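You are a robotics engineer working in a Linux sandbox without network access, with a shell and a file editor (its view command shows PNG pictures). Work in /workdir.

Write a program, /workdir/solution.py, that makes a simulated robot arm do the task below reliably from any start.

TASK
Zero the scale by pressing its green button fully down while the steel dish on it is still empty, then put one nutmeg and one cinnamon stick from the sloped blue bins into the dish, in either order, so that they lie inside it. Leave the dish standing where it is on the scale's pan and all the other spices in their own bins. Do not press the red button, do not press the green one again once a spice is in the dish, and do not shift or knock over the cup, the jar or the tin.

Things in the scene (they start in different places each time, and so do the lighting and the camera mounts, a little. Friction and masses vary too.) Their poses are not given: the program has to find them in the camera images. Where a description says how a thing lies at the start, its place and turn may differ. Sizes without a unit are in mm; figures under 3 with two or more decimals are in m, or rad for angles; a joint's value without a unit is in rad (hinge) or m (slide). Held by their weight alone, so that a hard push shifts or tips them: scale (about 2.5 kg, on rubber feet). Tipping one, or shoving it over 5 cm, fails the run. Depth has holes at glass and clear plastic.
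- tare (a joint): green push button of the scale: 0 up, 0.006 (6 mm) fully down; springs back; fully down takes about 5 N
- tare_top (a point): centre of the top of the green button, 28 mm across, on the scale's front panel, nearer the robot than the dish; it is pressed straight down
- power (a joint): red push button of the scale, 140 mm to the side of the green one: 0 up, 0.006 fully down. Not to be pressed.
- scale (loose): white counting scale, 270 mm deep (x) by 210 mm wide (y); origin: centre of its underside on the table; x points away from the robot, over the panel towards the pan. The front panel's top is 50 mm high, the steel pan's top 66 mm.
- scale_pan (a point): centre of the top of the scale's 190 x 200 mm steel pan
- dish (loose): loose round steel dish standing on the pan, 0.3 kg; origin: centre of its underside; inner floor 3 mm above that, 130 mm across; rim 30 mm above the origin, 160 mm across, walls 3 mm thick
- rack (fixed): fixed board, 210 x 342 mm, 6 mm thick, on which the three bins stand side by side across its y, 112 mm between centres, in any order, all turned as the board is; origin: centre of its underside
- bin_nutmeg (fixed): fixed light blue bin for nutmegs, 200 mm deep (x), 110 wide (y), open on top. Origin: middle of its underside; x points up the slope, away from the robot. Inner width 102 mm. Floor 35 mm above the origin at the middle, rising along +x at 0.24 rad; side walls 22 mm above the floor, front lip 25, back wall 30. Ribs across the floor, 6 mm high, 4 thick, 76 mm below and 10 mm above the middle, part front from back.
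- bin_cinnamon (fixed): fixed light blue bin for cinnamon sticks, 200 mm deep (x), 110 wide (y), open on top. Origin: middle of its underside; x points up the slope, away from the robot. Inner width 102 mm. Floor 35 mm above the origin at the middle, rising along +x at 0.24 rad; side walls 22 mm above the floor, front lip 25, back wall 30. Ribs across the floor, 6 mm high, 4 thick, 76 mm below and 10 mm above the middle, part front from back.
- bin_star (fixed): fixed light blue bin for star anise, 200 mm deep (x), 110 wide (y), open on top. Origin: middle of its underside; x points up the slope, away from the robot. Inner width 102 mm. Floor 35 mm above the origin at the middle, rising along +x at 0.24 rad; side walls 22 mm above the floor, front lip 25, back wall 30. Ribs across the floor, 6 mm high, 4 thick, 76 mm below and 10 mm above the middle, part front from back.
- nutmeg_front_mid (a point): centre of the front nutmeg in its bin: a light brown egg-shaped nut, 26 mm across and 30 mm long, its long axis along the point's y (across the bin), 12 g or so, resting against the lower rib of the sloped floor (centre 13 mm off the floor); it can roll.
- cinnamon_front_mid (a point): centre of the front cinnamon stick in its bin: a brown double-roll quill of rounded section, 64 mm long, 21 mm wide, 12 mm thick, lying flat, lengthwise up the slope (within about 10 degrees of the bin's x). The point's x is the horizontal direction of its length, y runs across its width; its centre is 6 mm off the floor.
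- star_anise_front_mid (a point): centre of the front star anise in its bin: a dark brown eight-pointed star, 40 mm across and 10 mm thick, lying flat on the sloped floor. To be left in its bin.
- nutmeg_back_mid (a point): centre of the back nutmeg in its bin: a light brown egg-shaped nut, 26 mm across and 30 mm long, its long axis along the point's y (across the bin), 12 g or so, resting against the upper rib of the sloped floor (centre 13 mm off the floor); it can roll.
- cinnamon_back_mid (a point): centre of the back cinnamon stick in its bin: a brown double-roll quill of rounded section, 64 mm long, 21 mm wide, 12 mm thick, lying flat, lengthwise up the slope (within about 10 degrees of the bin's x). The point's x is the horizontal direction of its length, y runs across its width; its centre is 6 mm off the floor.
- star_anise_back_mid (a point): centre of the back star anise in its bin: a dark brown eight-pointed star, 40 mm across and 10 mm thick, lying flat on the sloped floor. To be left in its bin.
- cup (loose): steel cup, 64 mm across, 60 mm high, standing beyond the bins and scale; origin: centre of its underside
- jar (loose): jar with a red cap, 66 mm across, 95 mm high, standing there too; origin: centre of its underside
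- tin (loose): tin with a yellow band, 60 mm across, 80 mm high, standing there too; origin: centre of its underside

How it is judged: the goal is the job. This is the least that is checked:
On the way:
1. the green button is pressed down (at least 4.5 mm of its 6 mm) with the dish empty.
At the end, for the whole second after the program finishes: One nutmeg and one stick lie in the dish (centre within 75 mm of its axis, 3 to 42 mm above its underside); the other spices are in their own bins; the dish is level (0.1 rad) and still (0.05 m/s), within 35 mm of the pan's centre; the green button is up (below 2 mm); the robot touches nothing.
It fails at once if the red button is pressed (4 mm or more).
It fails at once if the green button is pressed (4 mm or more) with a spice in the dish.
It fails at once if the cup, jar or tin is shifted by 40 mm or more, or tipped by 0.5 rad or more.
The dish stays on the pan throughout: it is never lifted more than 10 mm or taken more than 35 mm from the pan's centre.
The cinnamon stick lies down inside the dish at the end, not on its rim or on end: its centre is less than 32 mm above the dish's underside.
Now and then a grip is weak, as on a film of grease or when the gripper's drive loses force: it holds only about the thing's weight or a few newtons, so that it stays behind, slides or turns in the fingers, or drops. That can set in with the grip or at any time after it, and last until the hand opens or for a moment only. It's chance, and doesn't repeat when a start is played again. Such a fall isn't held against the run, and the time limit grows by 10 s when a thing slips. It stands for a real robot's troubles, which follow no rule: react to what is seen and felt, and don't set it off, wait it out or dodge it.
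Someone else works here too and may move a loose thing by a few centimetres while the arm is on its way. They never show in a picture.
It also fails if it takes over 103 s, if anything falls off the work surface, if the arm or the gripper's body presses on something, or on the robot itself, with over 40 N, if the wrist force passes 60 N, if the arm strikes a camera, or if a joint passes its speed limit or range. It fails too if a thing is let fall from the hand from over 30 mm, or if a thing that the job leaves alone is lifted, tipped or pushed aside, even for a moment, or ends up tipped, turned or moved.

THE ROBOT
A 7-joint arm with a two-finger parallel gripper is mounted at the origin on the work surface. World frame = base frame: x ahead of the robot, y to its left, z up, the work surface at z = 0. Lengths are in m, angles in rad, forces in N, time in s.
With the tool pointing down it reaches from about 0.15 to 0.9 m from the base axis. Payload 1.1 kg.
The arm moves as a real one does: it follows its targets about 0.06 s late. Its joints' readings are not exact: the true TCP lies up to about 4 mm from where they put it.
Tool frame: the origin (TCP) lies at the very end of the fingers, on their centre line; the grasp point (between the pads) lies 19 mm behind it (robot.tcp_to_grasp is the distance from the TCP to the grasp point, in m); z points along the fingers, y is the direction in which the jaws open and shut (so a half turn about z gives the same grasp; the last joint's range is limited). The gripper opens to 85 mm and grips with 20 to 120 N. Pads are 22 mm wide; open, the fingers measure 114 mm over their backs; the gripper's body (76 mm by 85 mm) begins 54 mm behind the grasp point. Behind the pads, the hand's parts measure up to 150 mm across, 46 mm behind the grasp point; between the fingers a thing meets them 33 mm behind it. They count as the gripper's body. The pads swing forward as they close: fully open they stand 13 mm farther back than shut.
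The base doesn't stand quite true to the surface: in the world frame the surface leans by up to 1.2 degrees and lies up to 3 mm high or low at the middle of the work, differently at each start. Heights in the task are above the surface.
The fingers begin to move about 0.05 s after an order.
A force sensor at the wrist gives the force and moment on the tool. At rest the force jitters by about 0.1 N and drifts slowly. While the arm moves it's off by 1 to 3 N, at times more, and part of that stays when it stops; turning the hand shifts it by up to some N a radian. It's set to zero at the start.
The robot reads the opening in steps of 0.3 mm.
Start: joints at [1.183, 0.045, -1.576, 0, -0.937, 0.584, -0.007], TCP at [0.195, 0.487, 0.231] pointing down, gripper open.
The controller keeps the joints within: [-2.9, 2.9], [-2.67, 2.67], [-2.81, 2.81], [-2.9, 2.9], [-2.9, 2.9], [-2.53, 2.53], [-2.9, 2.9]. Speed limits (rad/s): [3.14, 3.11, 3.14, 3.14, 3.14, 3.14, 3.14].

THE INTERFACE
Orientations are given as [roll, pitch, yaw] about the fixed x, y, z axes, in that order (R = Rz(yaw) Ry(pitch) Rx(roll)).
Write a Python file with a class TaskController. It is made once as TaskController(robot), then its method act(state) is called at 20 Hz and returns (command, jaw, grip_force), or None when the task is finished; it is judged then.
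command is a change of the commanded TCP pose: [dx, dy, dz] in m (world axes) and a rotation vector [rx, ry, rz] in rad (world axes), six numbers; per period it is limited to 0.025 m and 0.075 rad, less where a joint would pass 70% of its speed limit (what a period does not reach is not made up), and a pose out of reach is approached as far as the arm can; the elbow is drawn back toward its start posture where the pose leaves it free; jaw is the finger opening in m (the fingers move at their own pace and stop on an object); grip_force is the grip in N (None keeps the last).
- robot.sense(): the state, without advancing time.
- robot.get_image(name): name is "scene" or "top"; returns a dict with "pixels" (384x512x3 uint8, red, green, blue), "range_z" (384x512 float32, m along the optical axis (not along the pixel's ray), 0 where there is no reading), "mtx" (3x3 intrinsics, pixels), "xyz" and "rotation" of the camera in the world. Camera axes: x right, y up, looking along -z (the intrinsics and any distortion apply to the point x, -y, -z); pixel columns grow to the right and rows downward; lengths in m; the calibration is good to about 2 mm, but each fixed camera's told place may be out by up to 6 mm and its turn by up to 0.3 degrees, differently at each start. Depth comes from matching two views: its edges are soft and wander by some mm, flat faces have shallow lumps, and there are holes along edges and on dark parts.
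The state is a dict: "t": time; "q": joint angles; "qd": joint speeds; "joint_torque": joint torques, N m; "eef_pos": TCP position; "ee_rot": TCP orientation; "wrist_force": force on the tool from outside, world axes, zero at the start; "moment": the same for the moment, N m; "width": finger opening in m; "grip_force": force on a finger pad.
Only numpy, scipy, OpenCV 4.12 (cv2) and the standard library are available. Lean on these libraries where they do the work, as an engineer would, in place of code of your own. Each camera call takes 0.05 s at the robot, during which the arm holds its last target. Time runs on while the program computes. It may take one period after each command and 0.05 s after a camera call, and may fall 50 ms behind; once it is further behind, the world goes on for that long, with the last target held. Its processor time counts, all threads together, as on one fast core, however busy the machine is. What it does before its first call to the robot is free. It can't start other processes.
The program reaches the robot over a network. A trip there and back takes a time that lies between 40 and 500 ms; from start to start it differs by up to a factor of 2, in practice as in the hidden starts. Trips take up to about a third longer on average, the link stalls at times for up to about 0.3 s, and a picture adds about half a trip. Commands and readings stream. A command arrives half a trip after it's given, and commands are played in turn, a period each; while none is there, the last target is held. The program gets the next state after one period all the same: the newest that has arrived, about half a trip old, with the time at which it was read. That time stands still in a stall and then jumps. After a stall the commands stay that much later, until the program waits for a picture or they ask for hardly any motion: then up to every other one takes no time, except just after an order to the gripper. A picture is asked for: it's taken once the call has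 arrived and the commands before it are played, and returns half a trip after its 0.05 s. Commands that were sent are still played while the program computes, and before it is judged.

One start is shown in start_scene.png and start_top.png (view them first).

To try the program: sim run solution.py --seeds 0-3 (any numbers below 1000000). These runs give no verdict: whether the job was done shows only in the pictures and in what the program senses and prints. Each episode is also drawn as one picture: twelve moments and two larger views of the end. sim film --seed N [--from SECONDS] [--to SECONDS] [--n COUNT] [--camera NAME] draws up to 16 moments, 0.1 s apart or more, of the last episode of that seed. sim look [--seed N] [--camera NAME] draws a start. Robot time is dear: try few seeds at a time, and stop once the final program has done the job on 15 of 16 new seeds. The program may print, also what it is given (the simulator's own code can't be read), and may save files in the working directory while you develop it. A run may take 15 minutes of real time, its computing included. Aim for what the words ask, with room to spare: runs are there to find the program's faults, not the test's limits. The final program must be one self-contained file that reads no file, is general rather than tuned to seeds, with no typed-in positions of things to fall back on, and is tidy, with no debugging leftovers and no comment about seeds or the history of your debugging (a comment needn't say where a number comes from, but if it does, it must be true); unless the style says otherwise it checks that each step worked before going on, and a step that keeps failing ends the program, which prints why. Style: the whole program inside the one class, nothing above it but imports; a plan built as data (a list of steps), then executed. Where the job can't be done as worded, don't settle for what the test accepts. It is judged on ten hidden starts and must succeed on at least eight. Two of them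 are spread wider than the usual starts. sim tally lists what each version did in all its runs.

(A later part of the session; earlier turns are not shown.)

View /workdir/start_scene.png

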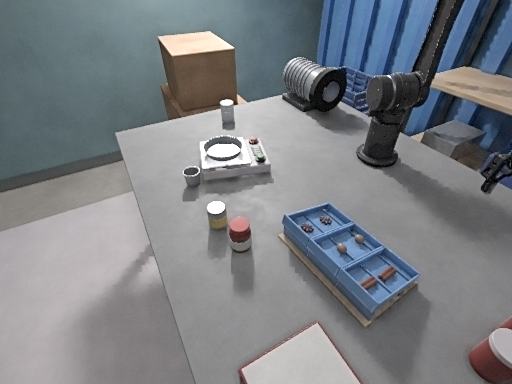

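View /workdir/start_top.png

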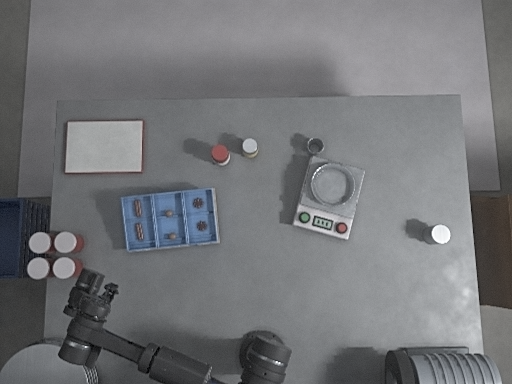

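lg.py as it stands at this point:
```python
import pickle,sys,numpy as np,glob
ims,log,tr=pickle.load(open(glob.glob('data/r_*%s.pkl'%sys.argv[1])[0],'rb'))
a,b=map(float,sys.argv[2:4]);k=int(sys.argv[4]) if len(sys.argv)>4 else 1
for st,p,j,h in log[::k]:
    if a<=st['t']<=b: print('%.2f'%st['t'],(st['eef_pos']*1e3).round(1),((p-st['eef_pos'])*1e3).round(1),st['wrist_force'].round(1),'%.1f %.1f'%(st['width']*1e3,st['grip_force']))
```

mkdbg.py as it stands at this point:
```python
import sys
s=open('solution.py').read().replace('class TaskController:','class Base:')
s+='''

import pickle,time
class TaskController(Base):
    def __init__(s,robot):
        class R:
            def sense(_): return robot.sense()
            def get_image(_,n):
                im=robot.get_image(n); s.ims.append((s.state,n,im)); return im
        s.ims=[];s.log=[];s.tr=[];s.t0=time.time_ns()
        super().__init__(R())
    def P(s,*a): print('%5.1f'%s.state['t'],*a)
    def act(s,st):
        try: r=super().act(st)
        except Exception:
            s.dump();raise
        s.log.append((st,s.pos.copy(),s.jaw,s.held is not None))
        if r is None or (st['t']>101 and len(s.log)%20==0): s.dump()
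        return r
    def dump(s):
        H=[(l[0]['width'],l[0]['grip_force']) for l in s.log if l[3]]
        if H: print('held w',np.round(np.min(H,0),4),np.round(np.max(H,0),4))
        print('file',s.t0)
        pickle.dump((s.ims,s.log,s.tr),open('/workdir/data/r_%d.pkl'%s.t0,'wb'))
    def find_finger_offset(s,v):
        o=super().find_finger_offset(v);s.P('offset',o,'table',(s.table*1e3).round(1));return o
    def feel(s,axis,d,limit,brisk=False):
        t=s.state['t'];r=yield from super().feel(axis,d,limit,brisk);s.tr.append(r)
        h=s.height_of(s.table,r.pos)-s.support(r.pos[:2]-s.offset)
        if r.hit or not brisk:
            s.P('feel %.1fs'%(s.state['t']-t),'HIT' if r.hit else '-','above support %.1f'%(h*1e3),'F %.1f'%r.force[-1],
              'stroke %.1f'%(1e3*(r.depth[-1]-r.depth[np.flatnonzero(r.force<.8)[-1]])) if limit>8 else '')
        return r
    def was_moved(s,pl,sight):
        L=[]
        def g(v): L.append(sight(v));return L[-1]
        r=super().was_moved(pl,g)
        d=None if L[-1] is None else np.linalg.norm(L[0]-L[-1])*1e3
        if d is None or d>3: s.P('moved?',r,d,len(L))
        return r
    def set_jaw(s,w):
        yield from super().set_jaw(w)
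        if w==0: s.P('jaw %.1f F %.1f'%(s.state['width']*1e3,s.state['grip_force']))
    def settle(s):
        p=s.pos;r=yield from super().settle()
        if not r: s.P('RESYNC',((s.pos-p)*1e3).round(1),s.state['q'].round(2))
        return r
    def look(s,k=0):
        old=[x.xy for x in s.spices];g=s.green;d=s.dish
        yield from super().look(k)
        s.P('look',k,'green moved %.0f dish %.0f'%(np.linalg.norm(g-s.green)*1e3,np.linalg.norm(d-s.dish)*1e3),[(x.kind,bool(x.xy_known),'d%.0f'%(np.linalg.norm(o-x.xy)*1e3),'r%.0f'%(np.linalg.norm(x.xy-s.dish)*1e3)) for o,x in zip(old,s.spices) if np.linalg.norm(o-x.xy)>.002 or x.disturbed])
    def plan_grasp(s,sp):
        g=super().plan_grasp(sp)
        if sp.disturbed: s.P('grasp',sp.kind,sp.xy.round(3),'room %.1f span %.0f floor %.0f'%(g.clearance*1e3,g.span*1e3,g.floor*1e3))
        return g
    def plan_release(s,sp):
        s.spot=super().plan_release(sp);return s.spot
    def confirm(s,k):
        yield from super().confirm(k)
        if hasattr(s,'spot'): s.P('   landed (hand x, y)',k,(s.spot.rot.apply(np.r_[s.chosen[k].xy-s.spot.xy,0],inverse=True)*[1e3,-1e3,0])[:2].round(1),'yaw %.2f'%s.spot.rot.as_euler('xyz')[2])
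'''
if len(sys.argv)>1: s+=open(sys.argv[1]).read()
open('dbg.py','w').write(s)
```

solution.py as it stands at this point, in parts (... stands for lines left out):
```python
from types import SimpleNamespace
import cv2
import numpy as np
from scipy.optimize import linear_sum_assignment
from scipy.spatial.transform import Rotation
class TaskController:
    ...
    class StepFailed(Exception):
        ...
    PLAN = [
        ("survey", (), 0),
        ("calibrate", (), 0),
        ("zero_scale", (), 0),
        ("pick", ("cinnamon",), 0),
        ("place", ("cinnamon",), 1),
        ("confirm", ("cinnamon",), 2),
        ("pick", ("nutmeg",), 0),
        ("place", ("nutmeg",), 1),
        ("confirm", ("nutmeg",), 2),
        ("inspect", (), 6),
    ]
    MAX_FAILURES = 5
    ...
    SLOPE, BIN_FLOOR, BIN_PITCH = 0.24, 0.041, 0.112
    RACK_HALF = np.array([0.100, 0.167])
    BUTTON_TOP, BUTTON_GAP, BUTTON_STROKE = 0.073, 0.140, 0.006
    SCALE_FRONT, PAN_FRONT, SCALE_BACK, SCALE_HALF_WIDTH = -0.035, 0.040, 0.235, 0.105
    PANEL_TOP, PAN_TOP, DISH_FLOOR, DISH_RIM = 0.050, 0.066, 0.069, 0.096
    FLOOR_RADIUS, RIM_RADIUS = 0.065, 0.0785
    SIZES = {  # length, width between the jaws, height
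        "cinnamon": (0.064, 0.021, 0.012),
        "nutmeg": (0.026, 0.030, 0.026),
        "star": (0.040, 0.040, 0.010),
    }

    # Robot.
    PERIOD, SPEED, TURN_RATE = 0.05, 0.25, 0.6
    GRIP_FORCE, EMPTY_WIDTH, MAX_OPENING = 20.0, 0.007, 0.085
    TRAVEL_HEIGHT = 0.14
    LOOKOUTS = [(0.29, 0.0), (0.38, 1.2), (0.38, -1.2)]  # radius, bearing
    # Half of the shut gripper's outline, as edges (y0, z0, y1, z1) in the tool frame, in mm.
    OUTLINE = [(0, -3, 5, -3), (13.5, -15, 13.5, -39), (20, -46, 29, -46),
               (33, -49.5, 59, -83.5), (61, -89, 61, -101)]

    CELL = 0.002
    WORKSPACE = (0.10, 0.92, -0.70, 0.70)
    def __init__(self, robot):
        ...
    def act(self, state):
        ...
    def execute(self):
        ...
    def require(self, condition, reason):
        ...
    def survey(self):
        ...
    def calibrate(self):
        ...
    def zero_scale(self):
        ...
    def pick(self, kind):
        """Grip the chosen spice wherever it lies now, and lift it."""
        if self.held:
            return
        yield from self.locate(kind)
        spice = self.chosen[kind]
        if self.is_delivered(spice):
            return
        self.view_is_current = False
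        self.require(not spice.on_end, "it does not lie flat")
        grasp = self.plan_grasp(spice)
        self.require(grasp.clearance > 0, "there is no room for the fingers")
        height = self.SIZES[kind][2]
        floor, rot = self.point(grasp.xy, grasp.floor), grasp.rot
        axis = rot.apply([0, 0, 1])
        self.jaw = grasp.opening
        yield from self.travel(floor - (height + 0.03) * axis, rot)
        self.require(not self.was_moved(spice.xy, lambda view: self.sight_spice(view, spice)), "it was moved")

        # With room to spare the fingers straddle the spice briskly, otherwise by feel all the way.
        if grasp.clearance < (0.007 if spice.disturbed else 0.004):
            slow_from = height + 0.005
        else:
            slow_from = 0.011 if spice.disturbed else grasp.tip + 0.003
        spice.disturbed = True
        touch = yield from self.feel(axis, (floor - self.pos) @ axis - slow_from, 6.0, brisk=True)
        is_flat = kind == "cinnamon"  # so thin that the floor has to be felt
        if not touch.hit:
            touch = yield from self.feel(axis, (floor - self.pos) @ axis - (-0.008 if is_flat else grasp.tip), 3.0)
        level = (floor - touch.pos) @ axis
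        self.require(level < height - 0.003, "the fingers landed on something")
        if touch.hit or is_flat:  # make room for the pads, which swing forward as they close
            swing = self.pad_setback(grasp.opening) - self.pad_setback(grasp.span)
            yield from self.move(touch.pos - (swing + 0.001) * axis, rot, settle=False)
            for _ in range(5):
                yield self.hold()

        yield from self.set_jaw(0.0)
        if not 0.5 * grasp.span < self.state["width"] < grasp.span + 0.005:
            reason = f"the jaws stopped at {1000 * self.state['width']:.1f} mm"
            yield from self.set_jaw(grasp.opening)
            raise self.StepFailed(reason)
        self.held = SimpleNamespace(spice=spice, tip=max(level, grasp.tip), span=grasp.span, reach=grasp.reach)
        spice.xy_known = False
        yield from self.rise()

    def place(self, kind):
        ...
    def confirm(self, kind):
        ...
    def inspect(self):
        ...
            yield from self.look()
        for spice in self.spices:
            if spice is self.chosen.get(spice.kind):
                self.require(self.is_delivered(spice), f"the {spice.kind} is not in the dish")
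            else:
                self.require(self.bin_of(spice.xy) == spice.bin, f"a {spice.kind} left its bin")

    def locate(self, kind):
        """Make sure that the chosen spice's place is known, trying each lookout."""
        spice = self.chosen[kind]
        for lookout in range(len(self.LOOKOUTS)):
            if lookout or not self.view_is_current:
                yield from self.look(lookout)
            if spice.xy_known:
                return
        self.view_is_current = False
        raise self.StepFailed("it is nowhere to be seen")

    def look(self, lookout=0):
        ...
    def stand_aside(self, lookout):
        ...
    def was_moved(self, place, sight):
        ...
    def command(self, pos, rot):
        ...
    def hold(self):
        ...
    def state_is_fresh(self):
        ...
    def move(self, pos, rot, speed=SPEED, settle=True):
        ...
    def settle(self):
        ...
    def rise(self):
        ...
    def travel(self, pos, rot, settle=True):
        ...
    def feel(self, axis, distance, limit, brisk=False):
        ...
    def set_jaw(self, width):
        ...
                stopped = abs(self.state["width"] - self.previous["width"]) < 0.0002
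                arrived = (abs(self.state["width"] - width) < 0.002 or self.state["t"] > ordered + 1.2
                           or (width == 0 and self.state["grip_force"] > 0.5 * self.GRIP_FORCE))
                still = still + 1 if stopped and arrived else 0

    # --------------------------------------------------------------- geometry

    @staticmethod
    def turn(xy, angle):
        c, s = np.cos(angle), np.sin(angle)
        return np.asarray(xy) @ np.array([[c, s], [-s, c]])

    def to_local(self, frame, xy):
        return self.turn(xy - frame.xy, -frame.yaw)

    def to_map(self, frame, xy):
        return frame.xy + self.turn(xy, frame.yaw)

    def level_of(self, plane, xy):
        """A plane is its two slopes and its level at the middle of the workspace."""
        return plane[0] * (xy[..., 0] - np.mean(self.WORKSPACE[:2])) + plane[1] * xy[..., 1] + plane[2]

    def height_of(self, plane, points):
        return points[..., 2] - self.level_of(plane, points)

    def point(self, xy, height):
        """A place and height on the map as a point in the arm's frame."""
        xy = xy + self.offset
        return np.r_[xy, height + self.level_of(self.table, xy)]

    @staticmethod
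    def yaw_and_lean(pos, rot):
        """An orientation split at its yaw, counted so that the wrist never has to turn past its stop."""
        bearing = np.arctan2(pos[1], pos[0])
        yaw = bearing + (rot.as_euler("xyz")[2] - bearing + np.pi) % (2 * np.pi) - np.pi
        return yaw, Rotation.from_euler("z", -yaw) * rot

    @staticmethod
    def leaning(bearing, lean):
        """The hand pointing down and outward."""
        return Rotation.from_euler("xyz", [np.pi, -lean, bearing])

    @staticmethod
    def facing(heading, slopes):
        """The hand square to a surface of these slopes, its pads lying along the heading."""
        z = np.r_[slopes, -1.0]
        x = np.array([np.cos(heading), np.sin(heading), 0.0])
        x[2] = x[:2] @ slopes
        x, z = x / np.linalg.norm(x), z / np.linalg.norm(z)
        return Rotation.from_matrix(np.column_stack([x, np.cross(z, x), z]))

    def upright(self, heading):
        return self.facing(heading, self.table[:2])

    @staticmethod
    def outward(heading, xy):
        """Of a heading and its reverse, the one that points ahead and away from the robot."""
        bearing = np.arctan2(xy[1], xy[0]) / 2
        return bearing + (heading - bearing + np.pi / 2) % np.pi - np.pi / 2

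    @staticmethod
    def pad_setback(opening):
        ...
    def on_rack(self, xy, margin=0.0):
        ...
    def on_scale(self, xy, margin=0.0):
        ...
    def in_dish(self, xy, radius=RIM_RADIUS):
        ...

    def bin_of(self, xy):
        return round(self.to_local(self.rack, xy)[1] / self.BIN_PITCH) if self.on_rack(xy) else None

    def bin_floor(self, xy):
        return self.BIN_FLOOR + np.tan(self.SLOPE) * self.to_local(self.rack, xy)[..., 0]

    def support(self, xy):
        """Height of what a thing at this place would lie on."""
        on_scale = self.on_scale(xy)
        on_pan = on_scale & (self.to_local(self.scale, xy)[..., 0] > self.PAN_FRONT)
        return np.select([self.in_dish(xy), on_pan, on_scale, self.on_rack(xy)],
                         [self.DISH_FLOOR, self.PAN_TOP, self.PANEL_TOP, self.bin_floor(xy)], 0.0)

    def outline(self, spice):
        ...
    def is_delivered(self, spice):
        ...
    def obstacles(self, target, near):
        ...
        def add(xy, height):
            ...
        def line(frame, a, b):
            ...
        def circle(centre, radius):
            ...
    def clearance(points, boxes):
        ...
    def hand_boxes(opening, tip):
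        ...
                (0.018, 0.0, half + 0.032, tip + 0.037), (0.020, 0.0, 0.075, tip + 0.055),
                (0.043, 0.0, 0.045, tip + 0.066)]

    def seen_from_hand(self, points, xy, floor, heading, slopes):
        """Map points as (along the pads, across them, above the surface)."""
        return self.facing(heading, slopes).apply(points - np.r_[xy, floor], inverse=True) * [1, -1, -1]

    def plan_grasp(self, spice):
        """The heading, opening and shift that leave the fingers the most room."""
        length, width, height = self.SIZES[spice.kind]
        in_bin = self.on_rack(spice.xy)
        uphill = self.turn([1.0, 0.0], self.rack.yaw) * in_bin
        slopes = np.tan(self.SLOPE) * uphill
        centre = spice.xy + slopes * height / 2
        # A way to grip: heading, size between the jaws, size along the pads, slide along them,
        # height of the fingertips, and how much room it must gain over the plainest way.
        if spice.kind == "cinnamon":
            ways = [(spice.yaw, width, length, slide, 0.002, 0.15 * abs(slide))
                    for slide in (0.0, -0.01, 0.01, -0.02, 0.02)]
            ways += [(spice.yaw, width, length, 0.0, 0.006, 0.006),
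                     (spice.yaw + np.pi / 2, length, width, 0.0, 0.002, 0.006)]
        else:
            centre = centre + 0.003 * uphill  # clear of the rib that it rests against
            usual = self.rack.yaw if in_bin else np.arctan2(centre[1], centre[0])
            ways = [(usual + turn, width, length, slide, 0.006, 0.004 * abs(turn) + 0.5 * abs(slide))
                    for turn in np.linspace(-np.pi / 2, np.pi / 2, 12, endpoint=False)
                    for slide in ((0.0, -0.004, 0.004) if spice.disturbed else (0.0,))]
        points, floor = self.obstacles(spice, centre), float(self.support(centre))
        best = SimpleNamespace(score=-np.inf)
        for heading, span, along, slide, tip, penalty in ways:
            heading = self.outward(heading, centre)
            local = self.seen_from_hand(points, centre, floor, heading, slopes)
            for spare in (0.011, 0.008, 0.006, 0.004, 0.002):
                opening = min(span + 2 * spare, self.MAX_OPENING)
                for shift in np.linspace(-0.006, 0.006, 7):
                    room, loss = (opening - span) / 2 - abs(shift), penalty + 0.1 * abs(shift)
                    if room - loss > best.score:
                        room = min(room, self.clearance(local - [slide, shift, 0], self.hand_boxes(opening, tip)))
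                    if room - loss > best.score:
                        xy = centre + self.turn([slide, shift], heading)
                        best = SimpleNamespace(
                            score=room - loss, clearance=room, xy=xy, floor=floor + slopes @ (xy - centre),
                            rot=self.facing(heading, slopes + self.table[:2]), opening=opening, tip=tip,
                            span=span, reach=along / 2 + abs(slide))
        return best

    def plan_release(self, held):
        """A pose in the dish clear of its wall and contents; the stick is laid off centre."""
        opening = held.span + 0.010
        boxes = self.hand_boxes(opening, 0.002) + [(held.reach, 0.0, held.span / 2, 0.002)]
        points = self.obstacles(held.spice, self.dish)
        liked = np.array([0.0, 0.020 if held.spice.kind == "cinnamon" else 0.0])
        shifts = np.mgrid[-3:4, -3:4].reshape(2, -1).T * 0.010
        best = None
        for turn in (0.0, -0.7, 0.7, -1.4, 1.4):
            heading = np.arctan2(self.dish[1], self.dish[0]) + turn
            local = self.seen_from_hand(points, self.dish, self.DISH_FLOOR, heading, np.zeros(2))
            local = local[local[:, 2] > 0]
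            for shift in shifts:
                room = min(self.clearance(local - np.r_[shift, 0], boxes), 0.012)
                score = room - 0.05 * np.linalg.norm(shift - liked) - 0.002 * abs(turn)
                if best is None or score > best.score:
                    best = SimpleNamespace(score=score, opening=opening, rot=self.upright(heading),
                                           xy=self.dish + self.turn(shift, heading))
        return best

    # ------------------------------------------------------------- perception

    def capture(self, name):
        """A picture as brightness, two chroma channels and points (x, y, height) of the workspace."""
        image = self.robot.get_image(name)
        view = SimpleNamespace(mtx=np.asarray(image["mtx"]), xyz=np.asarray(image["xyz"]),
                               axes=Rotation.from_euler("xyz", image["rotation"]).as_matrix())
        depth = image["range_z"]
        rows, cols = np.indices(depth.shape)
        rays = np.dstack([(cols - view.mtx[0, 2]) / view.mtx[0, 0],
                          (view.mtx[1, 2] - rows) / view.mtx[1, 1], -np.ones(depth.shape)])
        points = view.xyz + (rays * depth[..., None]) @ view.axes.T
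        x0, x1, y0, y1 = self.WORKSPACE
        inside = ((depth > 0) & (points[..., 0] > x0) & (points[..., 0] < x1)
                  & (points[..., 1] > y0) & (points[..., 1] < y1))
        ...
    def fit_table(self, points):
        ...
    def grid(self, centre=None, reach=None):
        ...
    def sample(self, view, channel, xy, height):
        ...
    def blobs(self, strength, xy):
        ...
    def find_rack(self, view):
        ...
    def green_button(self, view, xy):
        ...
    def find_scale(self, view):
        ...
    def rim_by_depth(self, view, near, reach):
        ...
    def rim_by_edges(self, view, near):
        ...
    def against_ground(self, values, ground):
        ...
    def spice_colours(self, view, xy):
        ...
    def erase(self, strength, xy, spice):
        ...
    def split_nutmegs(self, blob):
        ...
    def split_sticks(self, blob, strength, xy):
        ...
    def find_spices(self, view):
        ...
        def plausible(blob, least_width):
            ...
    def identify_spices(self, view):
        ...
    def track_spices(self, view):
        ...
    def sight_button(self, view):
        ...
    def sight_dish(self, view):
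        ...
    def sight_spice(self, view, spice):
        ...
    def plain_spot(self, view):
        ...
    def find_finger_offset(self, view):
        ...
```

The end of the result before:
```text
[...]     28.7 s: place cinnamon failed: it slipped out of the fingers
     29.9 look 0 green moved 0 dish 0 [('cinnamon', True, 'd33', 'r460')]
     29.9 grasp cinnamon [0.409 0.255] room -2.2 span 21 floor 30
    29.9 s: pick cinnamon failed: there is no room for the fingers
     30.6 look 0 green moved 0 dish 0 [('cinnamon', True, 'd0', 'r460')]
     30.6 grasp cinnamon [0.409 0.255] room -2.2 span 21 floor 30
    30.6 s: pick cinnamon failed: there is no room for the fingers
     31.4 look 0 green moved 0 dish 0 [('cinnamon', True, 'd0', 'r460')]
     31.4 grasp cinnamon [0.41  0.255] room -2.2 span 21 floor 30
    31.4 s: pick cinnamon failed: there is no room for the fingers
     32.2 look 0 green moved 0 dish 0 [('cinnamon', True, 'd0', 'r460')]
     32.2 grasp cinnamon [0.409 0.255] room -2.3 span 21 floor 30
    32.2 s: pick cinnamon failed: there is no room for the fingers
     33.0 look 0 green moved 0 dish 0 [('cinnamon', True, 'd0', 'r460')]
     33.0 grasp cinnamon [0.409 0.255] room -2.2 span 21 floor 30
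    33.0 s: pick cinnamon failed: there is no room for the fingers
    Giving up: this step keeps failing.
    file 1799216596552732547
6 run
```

```bash
cd /workdir; python3 - <<'E'
import pickle,glob,numpy as np,cv2
from scipy.spatial.transform import Rotation as Ro
rows=[]
for f,t,p in (('2219',49,(.5,-.133,.02)),('5581',29.5,(.433,-.081,.03)),('2547',29.5,(.409,.255,.03))):
    ims,log,tr=pickle.load(open(glob.glob('data/r_*%s.pkl'%f)[0],'rb'));T=[]
    for st,n,im in [i for i in ims if i[0]['t']>t][:2]:
        q=(np.array(p)-im['xyz'])@Ro.from_euler('xyz',im['rotation']).as_matrix();K=im['mtx']
        uv=np.array([K[0,2]+K[0,0]*q[0]/-q[2],K[1,2]+K[1,1]*q[1]/q[2]])
        T.append(cv2.warpAffine(im['pixels'][...,::-1].copy(),np.array([[8,0,300-8*uv[0]],[0,8,240-8*uv[1]]]),(600,480),flags=cv2.INTER_CUBIC))
    rows.append(np.hstack(T))
cv2.imwrite('pics/sh.png',np.vstack(rows))
E
python3 lg.py 5581 42.3 44.5 2
```

View /workdir/pics/sh.png

```text
42.36 [433.1 -76.5  21.7] [-0.  -0.9 -1. ] [ 3.3 -7.   0.6] 84.9 0.0
42.46 [433.1 -76.5  21.3] [-0.7 -0.5  2.4] [ 3.5 -7.3  0.6] 84.9 0.0
42.56 [433.1 -76.5  21.3] [-1.7 -0.   7. ] [ 3.4 -7.2  0.6] 84.9 0.0
42.65 [433.1 -76.5  21.3] [-1.9  0.1  7.9] [ 3.4 -7.3  0.6] 84.9 0.0
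42.76 [432.9 -76.   23.3] [-1.7 -0.4  5.9] [ 3.9 -7.4  0.2] 84.9 0.0
42.86 [430.9 -74.9  27.3] [ 0.3 -1.5  1.9] [ 2.7 -7.5  1. ] 84.9 0.0
42.96 [430.9 -74.8  28.7] [ 0.3 -1.6  0.6] [ 3.5 -7.2  0.4] 84.9 0.0
43.06 [430.4 -74.6  28.6] [ 0.8 -1.8  0.7] [ 3.4 -7.4  0.7] 84.9 0.0
43.16 [430.2 -74.6  28.5] [ 1.  -1.8  0.7] [ 3.5 -7.4  0.5] 81.4 0.0
43.25 [430.8 -74.7  29.1] [ 0.4 -1.7  0.2] [ 3.7 -5.7 13.3] 69.3 6.9
43.36 [431.3 -75.1  30.8] [-0.1 -1.3 -1.6] [-5.8 -8.  14.1] 62.1 20.6
43.46 [431.3 -75.1  30.8] [-0.1 -1.3 -1.6] [-6.1 -8.7 14.6] 62.1 20.6
43.53 [431.3 -75.1  30.8] [-0.1 -1.3 -1.6] [-6.1 -8.8 14.7] 61.8 20.6
43.65 [431.3 -75.1  30.8] [-0.5 -1.3  0.1] [-6.1 -8.9 14.7] 61.8 20.6
43.75 [431.3 -75.1  30.8] [-3.5 -1.2 11.8] [-6.1 -8.9 14.6] 61.8 20.6
43.85 [431.2 -75.1  30.8] [-8.5 -1.  31.5] [-6.1 -8.8 14.6] 61.8 20.6
43.95 [428.7 -74.8  32.2] [-12.1  -1.   53.7] [-8.7 -9.6  5.7] 57.6 24.5
44.06 [417.8 -72.2  41.6] [-7.2 -3.3 68. ] [ -3.9 -10.  -10. ] 41.4 5.0
44.16 [417.2 -72.2  64.1] [-11.7  -3.1  65.1] [ 3.6 -7.6 -1.5] 25.5 0.0
44.25 [414.9 -72.4  89.1] [-12.4  -2.8  51.9] [ 2.7 -6.9  0.3] 10.7 0.0
44.36 [409.2 -72.3 115.2] [-7.2 -2.5 25.9] [ 2.8 -7.7  0.8] 0.0 0.0
44.46 [405.2 -72.3 134. ] [-4.7 -1.5  7.5] [ 3.8 -7.6  1.3] 0.0 0.0
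```

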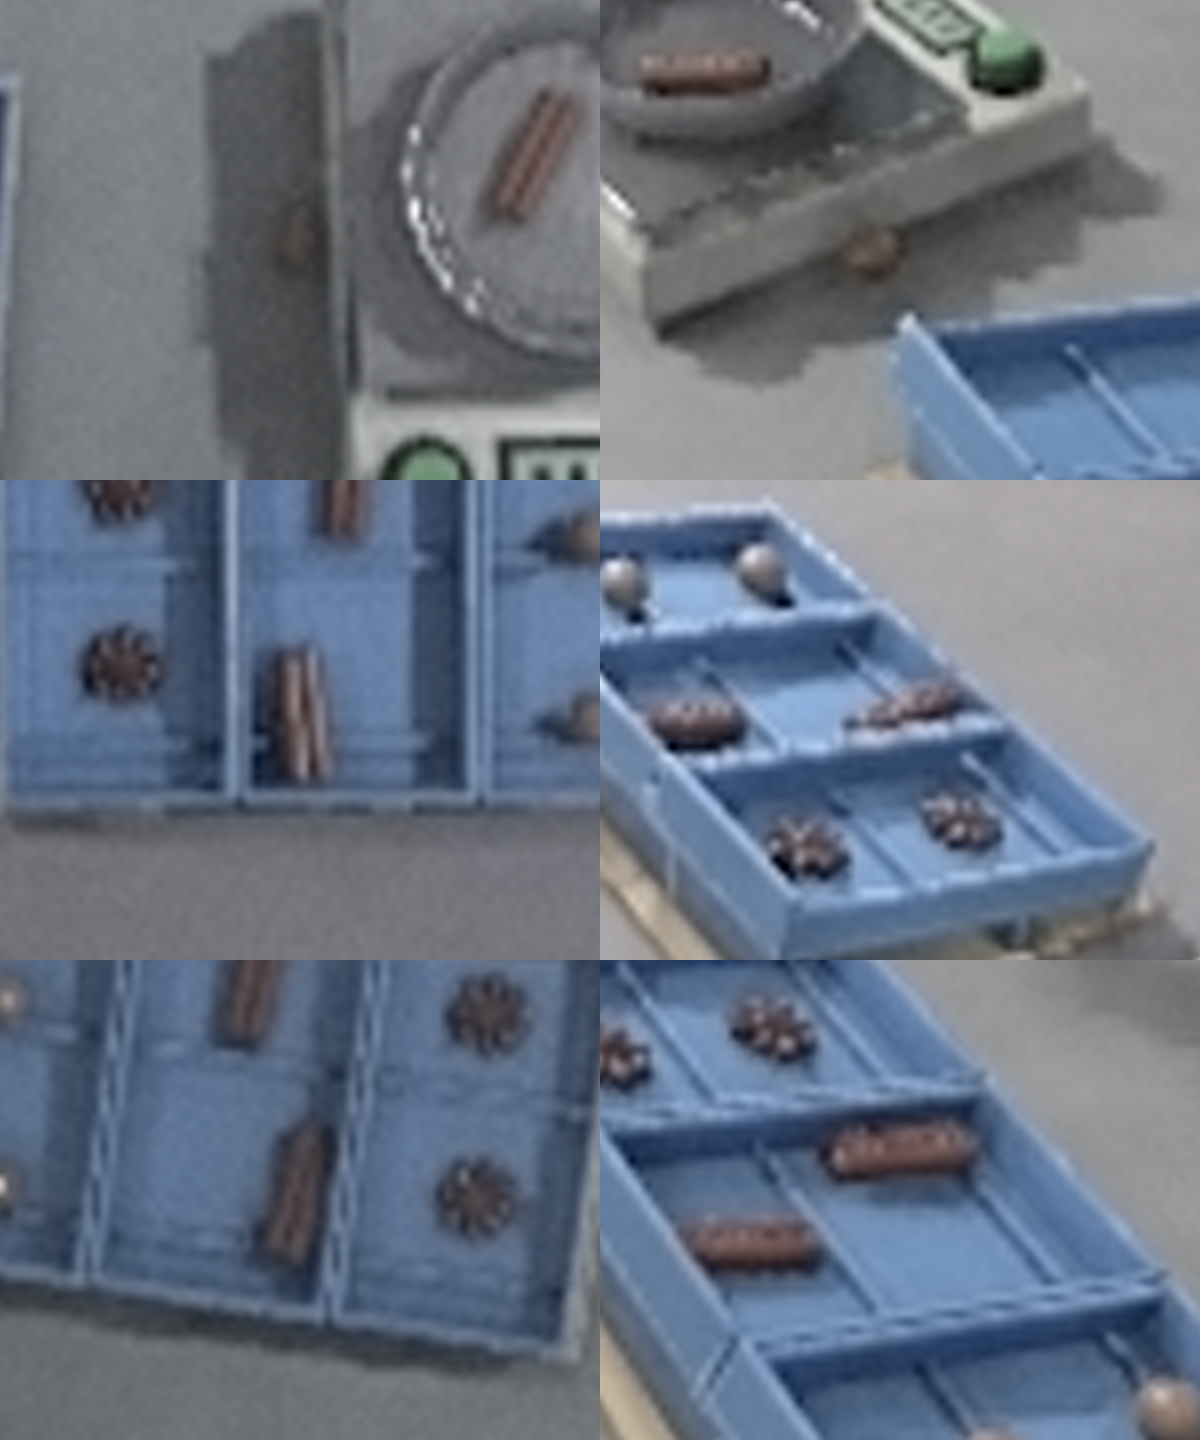

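```bash
cd /workdir; python3 - <<'E'
s=open('solution.py').read()
def rep(a,b):
    global s
    assert a in s,a
    s=s.replace(a,b)
def between(a,b,new):
    global s
    i=s.index(a);j=s.index(b,i);s=s[:i]+new+s[j:]
rep("from scipy.spatial.transform","from scipy.spatial.distance import cdist\nfrom scipy.spatial.transform")
rep("GRIP_FORCE, EMPTY_WIDTH, MAX_OPENING = 20.0, 0.007, 0.085","GRIP_FORCE, EMPTY_WIDTH = 20.0, 0.007")
between("    def plan_grasp(","        shifts = np.mgrid[-3:4",'''    def plan_grasp(self, spice):
        """The heading, lean, opening and shift that leave the fingers the most room."""
        _, width, height = self.SIZES[spice.kind]
        ground = self.slopes_at(spice.xy)
        # A way to grip: heading, lean and slide along the pads, height of the fingertips,
        # and how much room it must gain over the plainest way.
        if spice.kind == "cinnamon":
            xy = spice.xy
            ways = [(spice.yaw, 0.0, slide, 0.002, 0.15 * abs(slide)) for slide in (0.0, -0.01, 0.01, -0.02, 0.02)]
            ways.append((spice.yaw, 0.0, 0.0, 0.006, 0.006))
        else:
            xy = spice.xy + 0.012 * ground  # a little uphill, clear of the rib that it rests against
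            usual = self.rack.yaw if ground.any() else np.arctan2(xy[1], xy[0])
            options = (0, -1, 1) if spice.disturbed else (0,)
            ways = [(usual + turn, 0.35 * lean, 0.004 * slide, 0.006,
                     0.004 * abs(turn) + 0.003 * abs(lean) + 0.002 * abs(slide))
                    for turn in np.linspace(-np.pi / 2, np.pi / 2, 12, endpoint=False)
                    for lean in options for slide in options]
        centre = np.r_[xy, self.support(spice.xy) + ground @ (xy - spice.xy) + height / 2]
        points = self.obstacles(spice, xy)
        best = SimpleNamespace(score=-np.inf)
        for heading, lean, slide, tip, penalty in sorted(ways, key=lambda way: way[-1]):
            heading = self.outward(heading, xy)
            slopes = ground + self.turn([lean, 0.0], heading)
            rot = self.facing(heading, slopes)
            foot = centre + rot.apply([slide, 0, height / 2])
            local = self.seen_from_hand(points, foot, rot)
            for spare in (0.011, 0.008, 0.006, 0.004):
                boxes = self.hand_boxes(width + 2 * spare, tip)
                for shift in np.linspace(-0.006, 0.006, 7):
                    room, loss = spare - abs(shift), penalty + 0.1 * abs(shift)
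                    if room - loss > best.score:
                        room = min(room, self.clearance(local - [0, shift, 0], boxes))
                    if room - loss > best.score:
                        best = SimpleNamespace(
                            score=room - loss, clearance=room, foot=foot + rot.apply([0, shift, 0]),
                            rot=self.facing(heading, slopes + self.table[:2]), opening=width + 2 * spare,
                            tip=tip, slide=slide)
        return best

    def plan_drag(self, spice):
        """Which way to draw a hemmed-in spice, and how to set the shut fingers on top of it."""
        height = self.SIZES[spice.kind][2]
        ground, floor = self.slopes_at(spice.xy), float(self.support(spice.xy))
        points = self.obstacles(spice, spice.xy)
        walls = points[points[:, 2] - floor - (points[:, :2] - spice.xy) @ ground > 0.009, :2]
        way = max((self.turn([1.0, 0.0], angle) for angle in np.linspace(0, 2 * np.pi, 16, endpoint=False)),
                  key=lambda way: cdist(walls, self.outline(spice) + self.DRAG * way).min(initial=1.0))
        way = np.r_[way, way @ ground]
        options = []
        for heading in self.rack.yaw + np.linspace(0, np.pi, 6, endpoint=False):
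            heading = self.outward(heading, spice.xy)
            for shift in (0.0, 0.003, 0.006):
                foot = np.r_[spice.xy + ground * height / 2, floor] + shift * way
                room = min(self.clearance(self.seen_from_hand(points, place, self.facing(heading, ground)),
                                          self.hand_boxes(0.0, height))
                           for place in (foot, foot + self.DRAG * way))
                options.append(SimpleNamespace(score=min(room, 0.006) - 0.3 * shift, clearance=room, foot=foot,
                                               way=way, rot=self.facing(heading, ground + self.table[:2])))
        return max(options, key=lambda option: option.score)

    def plan_release(self, held):
        """A pose in the dish clear of its wall and contents; the stick is laid off centre."""
        length, width, _ = self.SIZES[held.spice.kind]
        opening = width + 0.010
        boxes = self.hand_boxes(opening, 0.002) + [(length / 2 + abs(held.slide), width / 2, 0.002)]
        points = self.obstacles(held.spice, self.dish)
        liked = np.array([0.0, 0.020 if held.spice.kind == "cinnamon" else 0.0])
''')
rep('''            local = self.seen_from_hand(points, self.dish, self.DISH_FLOOR, heading, np.zeros(2))
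''','''            rot = self.facing(heading, np.zeros(2))
            local = self.seen_from_hand(points, np.r_[self.dish, self.DISH_FLOOR], rot)
''')
rep("xy=self.dish + self.turn(shift, heading))","xy=self.dish + rot.apply(np.r_[shift, 0])[:2])")
between("    @staticmethod\n    def clearance(","    def plan_grasp(",'''    @staticmethod
    def clearance(points, boxes):
        """Least sideways gap between points (x, y, height) and boxes that reach upward.

        A box is (half length in x, half length in y, height of its underside).
        """
        gap = 1.0
        for half_x, half_y, bottom in boxes:
            dx, dy = (np.abs(points[points[:, 2] > bottom, :2]) - [half_x, half_y]).T
            outside = np.hypot(np.maximum(dx, 0), np.maximum(dy, 0))
            gap = np.min(outside + np.minimum(np.maximum(dx, dy), 0), initial=gap)
        return gap

    @staticmethod
    def hand_boxes(opening, tip):
        """Pads, finger backs, knuckles, links and body, with the fingertips at this height."""
        half = opening / 2
        return [(0.011, half + 0.007, tip + 0.001), (0.011, half + 0.0145, tip + 0.005),
                (0.018, half + 0.032, tip + 0.037), (0.020, 0.075, tip + 0.055), (0.043, 0.045, tip + 0.066)]

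    @staticmethod
    def seen_from_hand(points, foot, rot):
        """Map points as (along the pads, across them, up the fingers) from the foot of the hand's axis."""
        return rot.apply(points - foot, inverse=True) * [1, 1, -1]

''')
rep('''    def support(self''','''    def slopes_at(self, xy):
        return self.turn([np.tan(self.SLOPE), 0.0], self.rack.yaw) * self.on_rack(xy)

    def support(self''')
rep('''        self.require(grasp.clearance > 0, "there is no room for the fingers")
        height = self.SIZES[kind][2]
        floor, rot = self.point(grasp.xy, grasp.floor), grasp.rot
''','''        if grasp.clearance < 0.0015:
            yield from self.drag_clear(spice)
            raise self.StepFailed("there was no room for the fingers, so it was drawn aside first")
        _, width, height = self.SIZES[kind]
        floor, rot = self.point(grasp.foot[:2], grasp.foot[2]), grasp.rot
''')
rep("self.pad_setback(grasp.span)","self.pad_setback(width)")
rep('''0.5 * grasp.span < self.state["width"] < grasp.span + 0.005''','''0.5 * width < self.state["width"] < width + 0.005''')
rep("span=grasp.span, reach=grasp.reach)","slide=grasp.slide)")
rep('''    def locate(self''','''    def drag_clear(self, spice):
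        """Press lightly on a spice with the shut fingers and draw it away from what hems it in."""
        drag = self.plan_drag(spice)
        by_button = min(np.linalg.norm(spice.xy - button) for button in (self.green, self.red)) < 0.05
        self.require(drag.clearance > 0 and not by_button, "there is no room for the fingers")
        height = self.SIZES[spice.kind][2]
        floor, axis = self.point(drag.foot[:2], drag.foot[2]), drag.rot.apply([0, 0, 1])
        self.jaw = 0.0
        spice.disturbed = True
        yield from self.travel(floor - (height + 0.014) * axis, drag.rot)
        rest = self.state["wrist_force"]
        touch = yield from self.feel(axis, 0.019, 3.0)
        self.require(touch.hit, "it was not felt")
        stride = 0.0006
        for _ in range(int(self.DRAG / stride)):
            force = rest - self.state["wrist_force"]
            if np.linalg.norm(force) > 25.0:
                break
            press = np.clip(0.00002 * (5.0 - force @ axis), -0.0003, 0.0001)
            yield self.command(self.pos + self.state_is_fresh() * (stride * drag.way + press * axis), self.rot)

    def locate(self''')
rep("    TRAVEL_HEIGHT = 0.14\n","    TRAVEL_HEIGHT, DRAG = 0.14, 0.025\n")
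open('solution.py','w').write(s)
s=open('mkdbg.py').read()
rep("'room %.1f span %.0f floor %.0f'%(g.clearance*1e3,g.span*1e3,g.floor*1e3)","'room %.1f'%(g.clearance*1e3),g.rot.as_euler('xyz').round(2)")
open('mkdbg.py','w').write(s)
E
python3 rp.py | sed 's/np.float64//g' | grep -v "peak min" | cut -c1-200 | tail -12; python3 mkdbg.py inj.py; for k in 13 17 20-21; do sim run dbg.py --seeds $k | grep -vE "printed|drawn|held w"; done
```

```text
9205 0.42 [('n', 0), ('n', 0), ('c', -1), ('s', 1), ('c', -1), ('s', 1)] [(-60.0), (25.0)] [11, 11]
2867 0.42 [('n', 0), ('n', 0), ('c', -1), ('s', 1), ('c', -1), ('s', 1)] [(-59.0), (26.0)] [10, 11]
1589 0.40 [('n', -1), ('n', -1), ('c', 0), ('s', 1), ('c', 0), ('s', 1)] [(-56.0), (28.0)] [11, 9]
[-0.05540765  0.07477498] namespace(score=(-0.0035082067278701485), clearance=(0.002774978579309438), foot=array([ 0.41494698, -0.20753833,  0.02853206]), rot=Rotation.from_matrix(array([[-0.10836648,
                            [-0.99410363,  0.10634537, -0.02118084],
                            [-0.00383043, -0.22965189, -0.9732653 ]])), opening=0.038, tip=0.006, slide=0.0)
8524 0.38 [('n', 1), ('n', 1), ('s', -1), ('c', 0), ('s', -1), ('c', 0)] [(-61.0), (22.0)] [11, 9]
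1109 0.36 [('n', 0), ('n', 0), ('c', -1), ('s', 1), ('c', -1), ('s', 1)] [(-59.0), (24.0)] [10, 9]
2219 0.45 [('n', -1), ('n', -1), ('c', 0), ('s', 1), ('c', 0), ('s', 1)] [(-61.0), (23.0)] [10, 10]
5151 0.44 [('n', -1), ('n', -1), ('c', 1), ('s', 0), ('c', 1), ('s', 0)] [(-58.0), (27.0)] [9, 9]
5581 0.44 [('n', -1), ('n', -1), ('c', 0), ('s', 1), ('c', 0), ('s', 1)] [(-62.0), (21.0)] [11, 9]
2547 0.42 [('n', 1), ('n', 1), ('s', -1), ('c', 0), ('s', -1), ('c', 0)] [(-62.0), (22.0)] [11, 9]
seed 13: ran (101.83 s, 1.32 s of it while the program computed)
  peaks (forces smoothed over 0.04 s; joint_speed as a share of its limit): {'wrist_N': 20.48, 'joint_speed': 0.5}
      3.6 offset [-0.004 -0.003] table [-8.3  4.8  1.6]
     13.1 feel 5.6s HIT above support 18.5 F 9.6 stroke 6.4
     15.4 look 0 green moved 0 dish 0 []
     24.5 feel 3.8s HIT above support -3.3 F 7.6 
     25.4 jaw 20.0 F 20.6
     31.3 feel 1.2s HIT above support 1.5 F 4.1 
     33.8 look 0 green moved 0 dish 0 [('cinnamon', True, 'd2', 'r20')]
     33.8    landed (hand x, y) cinnamon [-1.7 -0.5] yaw 0.27
     40.7 feel 1.6s - above support 6.3 F 0.3 
     41.2 jaw 27.9 F 19.6
     42.9 INJECTED nutmeg 29
    43.4 s: place nutmeg failed: it slipped out of the fingers
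     44.7 look 0 green moved 0 dish 0 [('nutmeg', True, 'd88', 'r528'), ('cinnamon', True, 'd0', 'r21')]
     44.7 grasp nutmeg [ 0.375 -0.302] room -2.0 [-3.14 -0.23 -0.11]
     52.4 feel 4.2s HIT above support 30.5 F 3.1 
     56.4 look 0 green moved 0 dish 0 [('nutmeg', True, 'd2', 'r529'), ('cinnamon', True, 'd0', 'r20')]
     56.4 grasp nutmeg [ 0.376 -0.304] room -2.0 [-3.14 -0.23 -0.11]
     64.0 feel 4.1s HIT above support 30.7 F 3.0 
     68.0 look 0 green moved 0 dish 0 [('nutmeg', True, 'd4', 'r526'), ('cinnamon', True, 'd0', 'r20')]
     68.0 grasp nutmeg [ 0.377 -0.3  ] room 0.0 [-3.14 -0.23 -0.11]
     74.5 feel 2.7s HIT above support 30.8 F 3.3 
     78.5 look 0 green moved 0 dish 0 [('nutmeg', True, 'd5', 'r521'), ('cinnamon', True, 'd0', 'r20')]
     78.5 grasp nutmeg [ 0.377 -0.295] room 2.0 [-3.14 -0.23 -0.11]
     89.8 feel 6.8s - above support 6.4 F 1.1 
     90.2 jaw 24.1 F 19.6
     97.0 feel 1.3s - above support 5.5 F 0.0 
    100.0 look 0 green moved 0 dish 0 [('nutmeg', True, 'd6', 'r26'), ('cinnamon', True, 'd0', 'r21')]
    100.0    landed (hand x, y) nutmeg [-5.8 -0.4] yaw -1.13
    100.0 s: done.
    file 1799216962227531653
1 run
seed 17: ran (51.82 s, 0.53 s of it while the program computed)
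  peaks (forces smoothed over 0.04 s; joint_speed as a share of its limit): {'wrist_N': 15.94, 'joint_speed': 0.41}
      3.5 offset [ 0.008 -0.006] table [ 3.8 16.7 -0.9]
     12.1 feel 3.5s HIT above support 20.3 F 9.0 stroke 6.5
     13.9 look 0 green moved 0 dish 0 []
     23.0 feel 3.5s HIT above support -2.5 F 3.9 
     24.0 jaw 20.0 F 19.8
     34.0 feel 4.4s HIT above support 1.7 F 2.8 
     36.6 look 0 green moved 0 dish 0 [('cinnamon', True, 'd2', 'r18')]
     36.6    landed (hand x, y) cinnamon [-0.7  2.4] yaw -0.45
     44.3 feel 2.1s - above support 6.4 F 0.2 
     44.9 jaw 27.9 F 19.6
     47.1 INJECTED nutmeg 41
    47.9 s: place nutmeg failed: it slipped out of the fingers
     49.6 look 0 green moved 0 dish 0 [('nutmeg', True, 'd319', 'r3'), ('cinnamon', True, 'd5', 'r23')]
     49.6    landed (hand x, y) nutmeg [-19.5 -13.4] yaw 0.95
    49.6 s: done.
    file 1799217228865324510
1 run
seed 20: ran (91.88 s, 0.88 s of it while the program computed)
  peaks (forces smoothed over 0.04 s; joint_speed as a share of its limit): {'wrist_N': 23.02, 'joint_speed': 0.71}
      5.7 offset [0.001 0.004] table [ 12.2 -15.2   1.8]
     15.9 feel 4.2s HIT above support 17.7 F 10.2 stroke 6.3
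     18.1 look 0 green moved 0 dish 0 []
     25.9 feel 3.1s HIT above support -4.1 F 8.6 
     26.9 jaw 20.0 F 20.7
     28.0 INJECTED cinnamon 18
    28.5 s: place cinnamon failed: it slipped out of the fingers
     29.5 look 0 green moved 0 dish 0 [('cinnamon', True, 'd37', 'r359')]
     29.5 grasp cinnamon [ 0.433 -0.081] room 0.0 [ 3.11 -0.25  0.09]
     36.3 feel 3.3s HIT above support 15.8 F 4.2 
     39.8 look 0 green moved 0 dish 0 [('cinnamon', True, 'd5', 'r359')]
     39.8 grasp cinnamon [ 0.438 -0.082] room 0.1 [ 3.11 -0.25  0.09]
     46.4 feel 3.1s HIT above support 15.1 F 4.0 
     50.0 look 0 green moved 0 dish 0 [('cinnamon', True, 'd6', 'r361')]
     50.0 grasp cinnamon [ 0.442 -0.086] room 2.0 [ 3.11 -0.25  0.1 ]
     59.3 feel 4.8s HIT above support -2.5 F 7.2 
     60.1 jaw 20.4 F 25.0
     67.6 feel 2.9s HIT above support 1.2 F 2.4 
     70.1 look 0 green moved 0 dish 0 [('cinnamon', True, 'd3', 'r21')]
     70.1    landed (hand x, y) cinnamon [-2.3 -1.2] yaw 0.47
     78.6 feel 2.0s - above support 6.5 F -0.1 
     79.1 jaw 27.9 F 19.6
     87.1 feel 2.2s HIT above support 9.3 F 2.3 
     89.8 look 0 green moved 0 dish 2 [('nutmeg', True, 'd6', 'r23'), ('cinnamon', True, 'd0', 'r22')]
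     89.8    landed (hand x, y) nutmeg [-3.5 -4.7] yaw -0.93
    89.8 s: done.
    file 1799217381242998272
seed 21: ran (76.53 s, 0.64 s of it while the program computed)
  peaks (forces smoothed over 0.04 s; joint_speed as a share of its limit): {'wrist_N': 28.33, 'joint_speed': 0.53}
      4.1 offset [-0.004 -0.009] table [-14.2  -4.8   2.1]
     13.6 feel 5.3s HIT above support 20.3 F 10.0 stroke 6.4
     15.5 look 0 green moved 0 dish 0 []
     25.1 feel 3.6s HIT above support -2.3 F 3.2 
     26.1 jaw 20.0 F 19.4
     27.2 INJECTED cinnamon 19
    27.7 s: place cinnamon failed: it slipped out of the fingers
     28.8 look 0 green moved 0 dish 0 [('cinnamon', True, 'd31', 'r502')]
     28.8 grasp cinnamon [0.405 0.302] room 6.0 [-3.11 -0.23 -0.33]
     42.3 feel 8.0s HIT above support -1.1 F 4.4 
     43.2 jaw 20.0 F 31.1
     49.9 feel 1.2s - above support 1.7 F 0.4 
     52.7 look 0 green moved 0 dish 2 [('cinnamon', True, 'd8', 'r21')]
     52.7    landed (hand x, y) cinnamon [-7.9 -0.8] yaw -0.19
     61.3 feel 2.0s - above support 6.2 F 0.0 
     61.9 jaw 27.9 F 19.7
     71.2 feel 3.2s HIT above support 7.9 F 2.5 
     74.4 look 0 green moved 0 dish 2 [('nutmeg', True, 'd8', 'r15'), ('cinnamon', True, 'd0', 'r19')]
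     74.4    landed (hand x, y) nutmeg [-7.3 -4.2] yaw 1.21
    74.4 s: done.
    file 1799217381240281915
2 run
```

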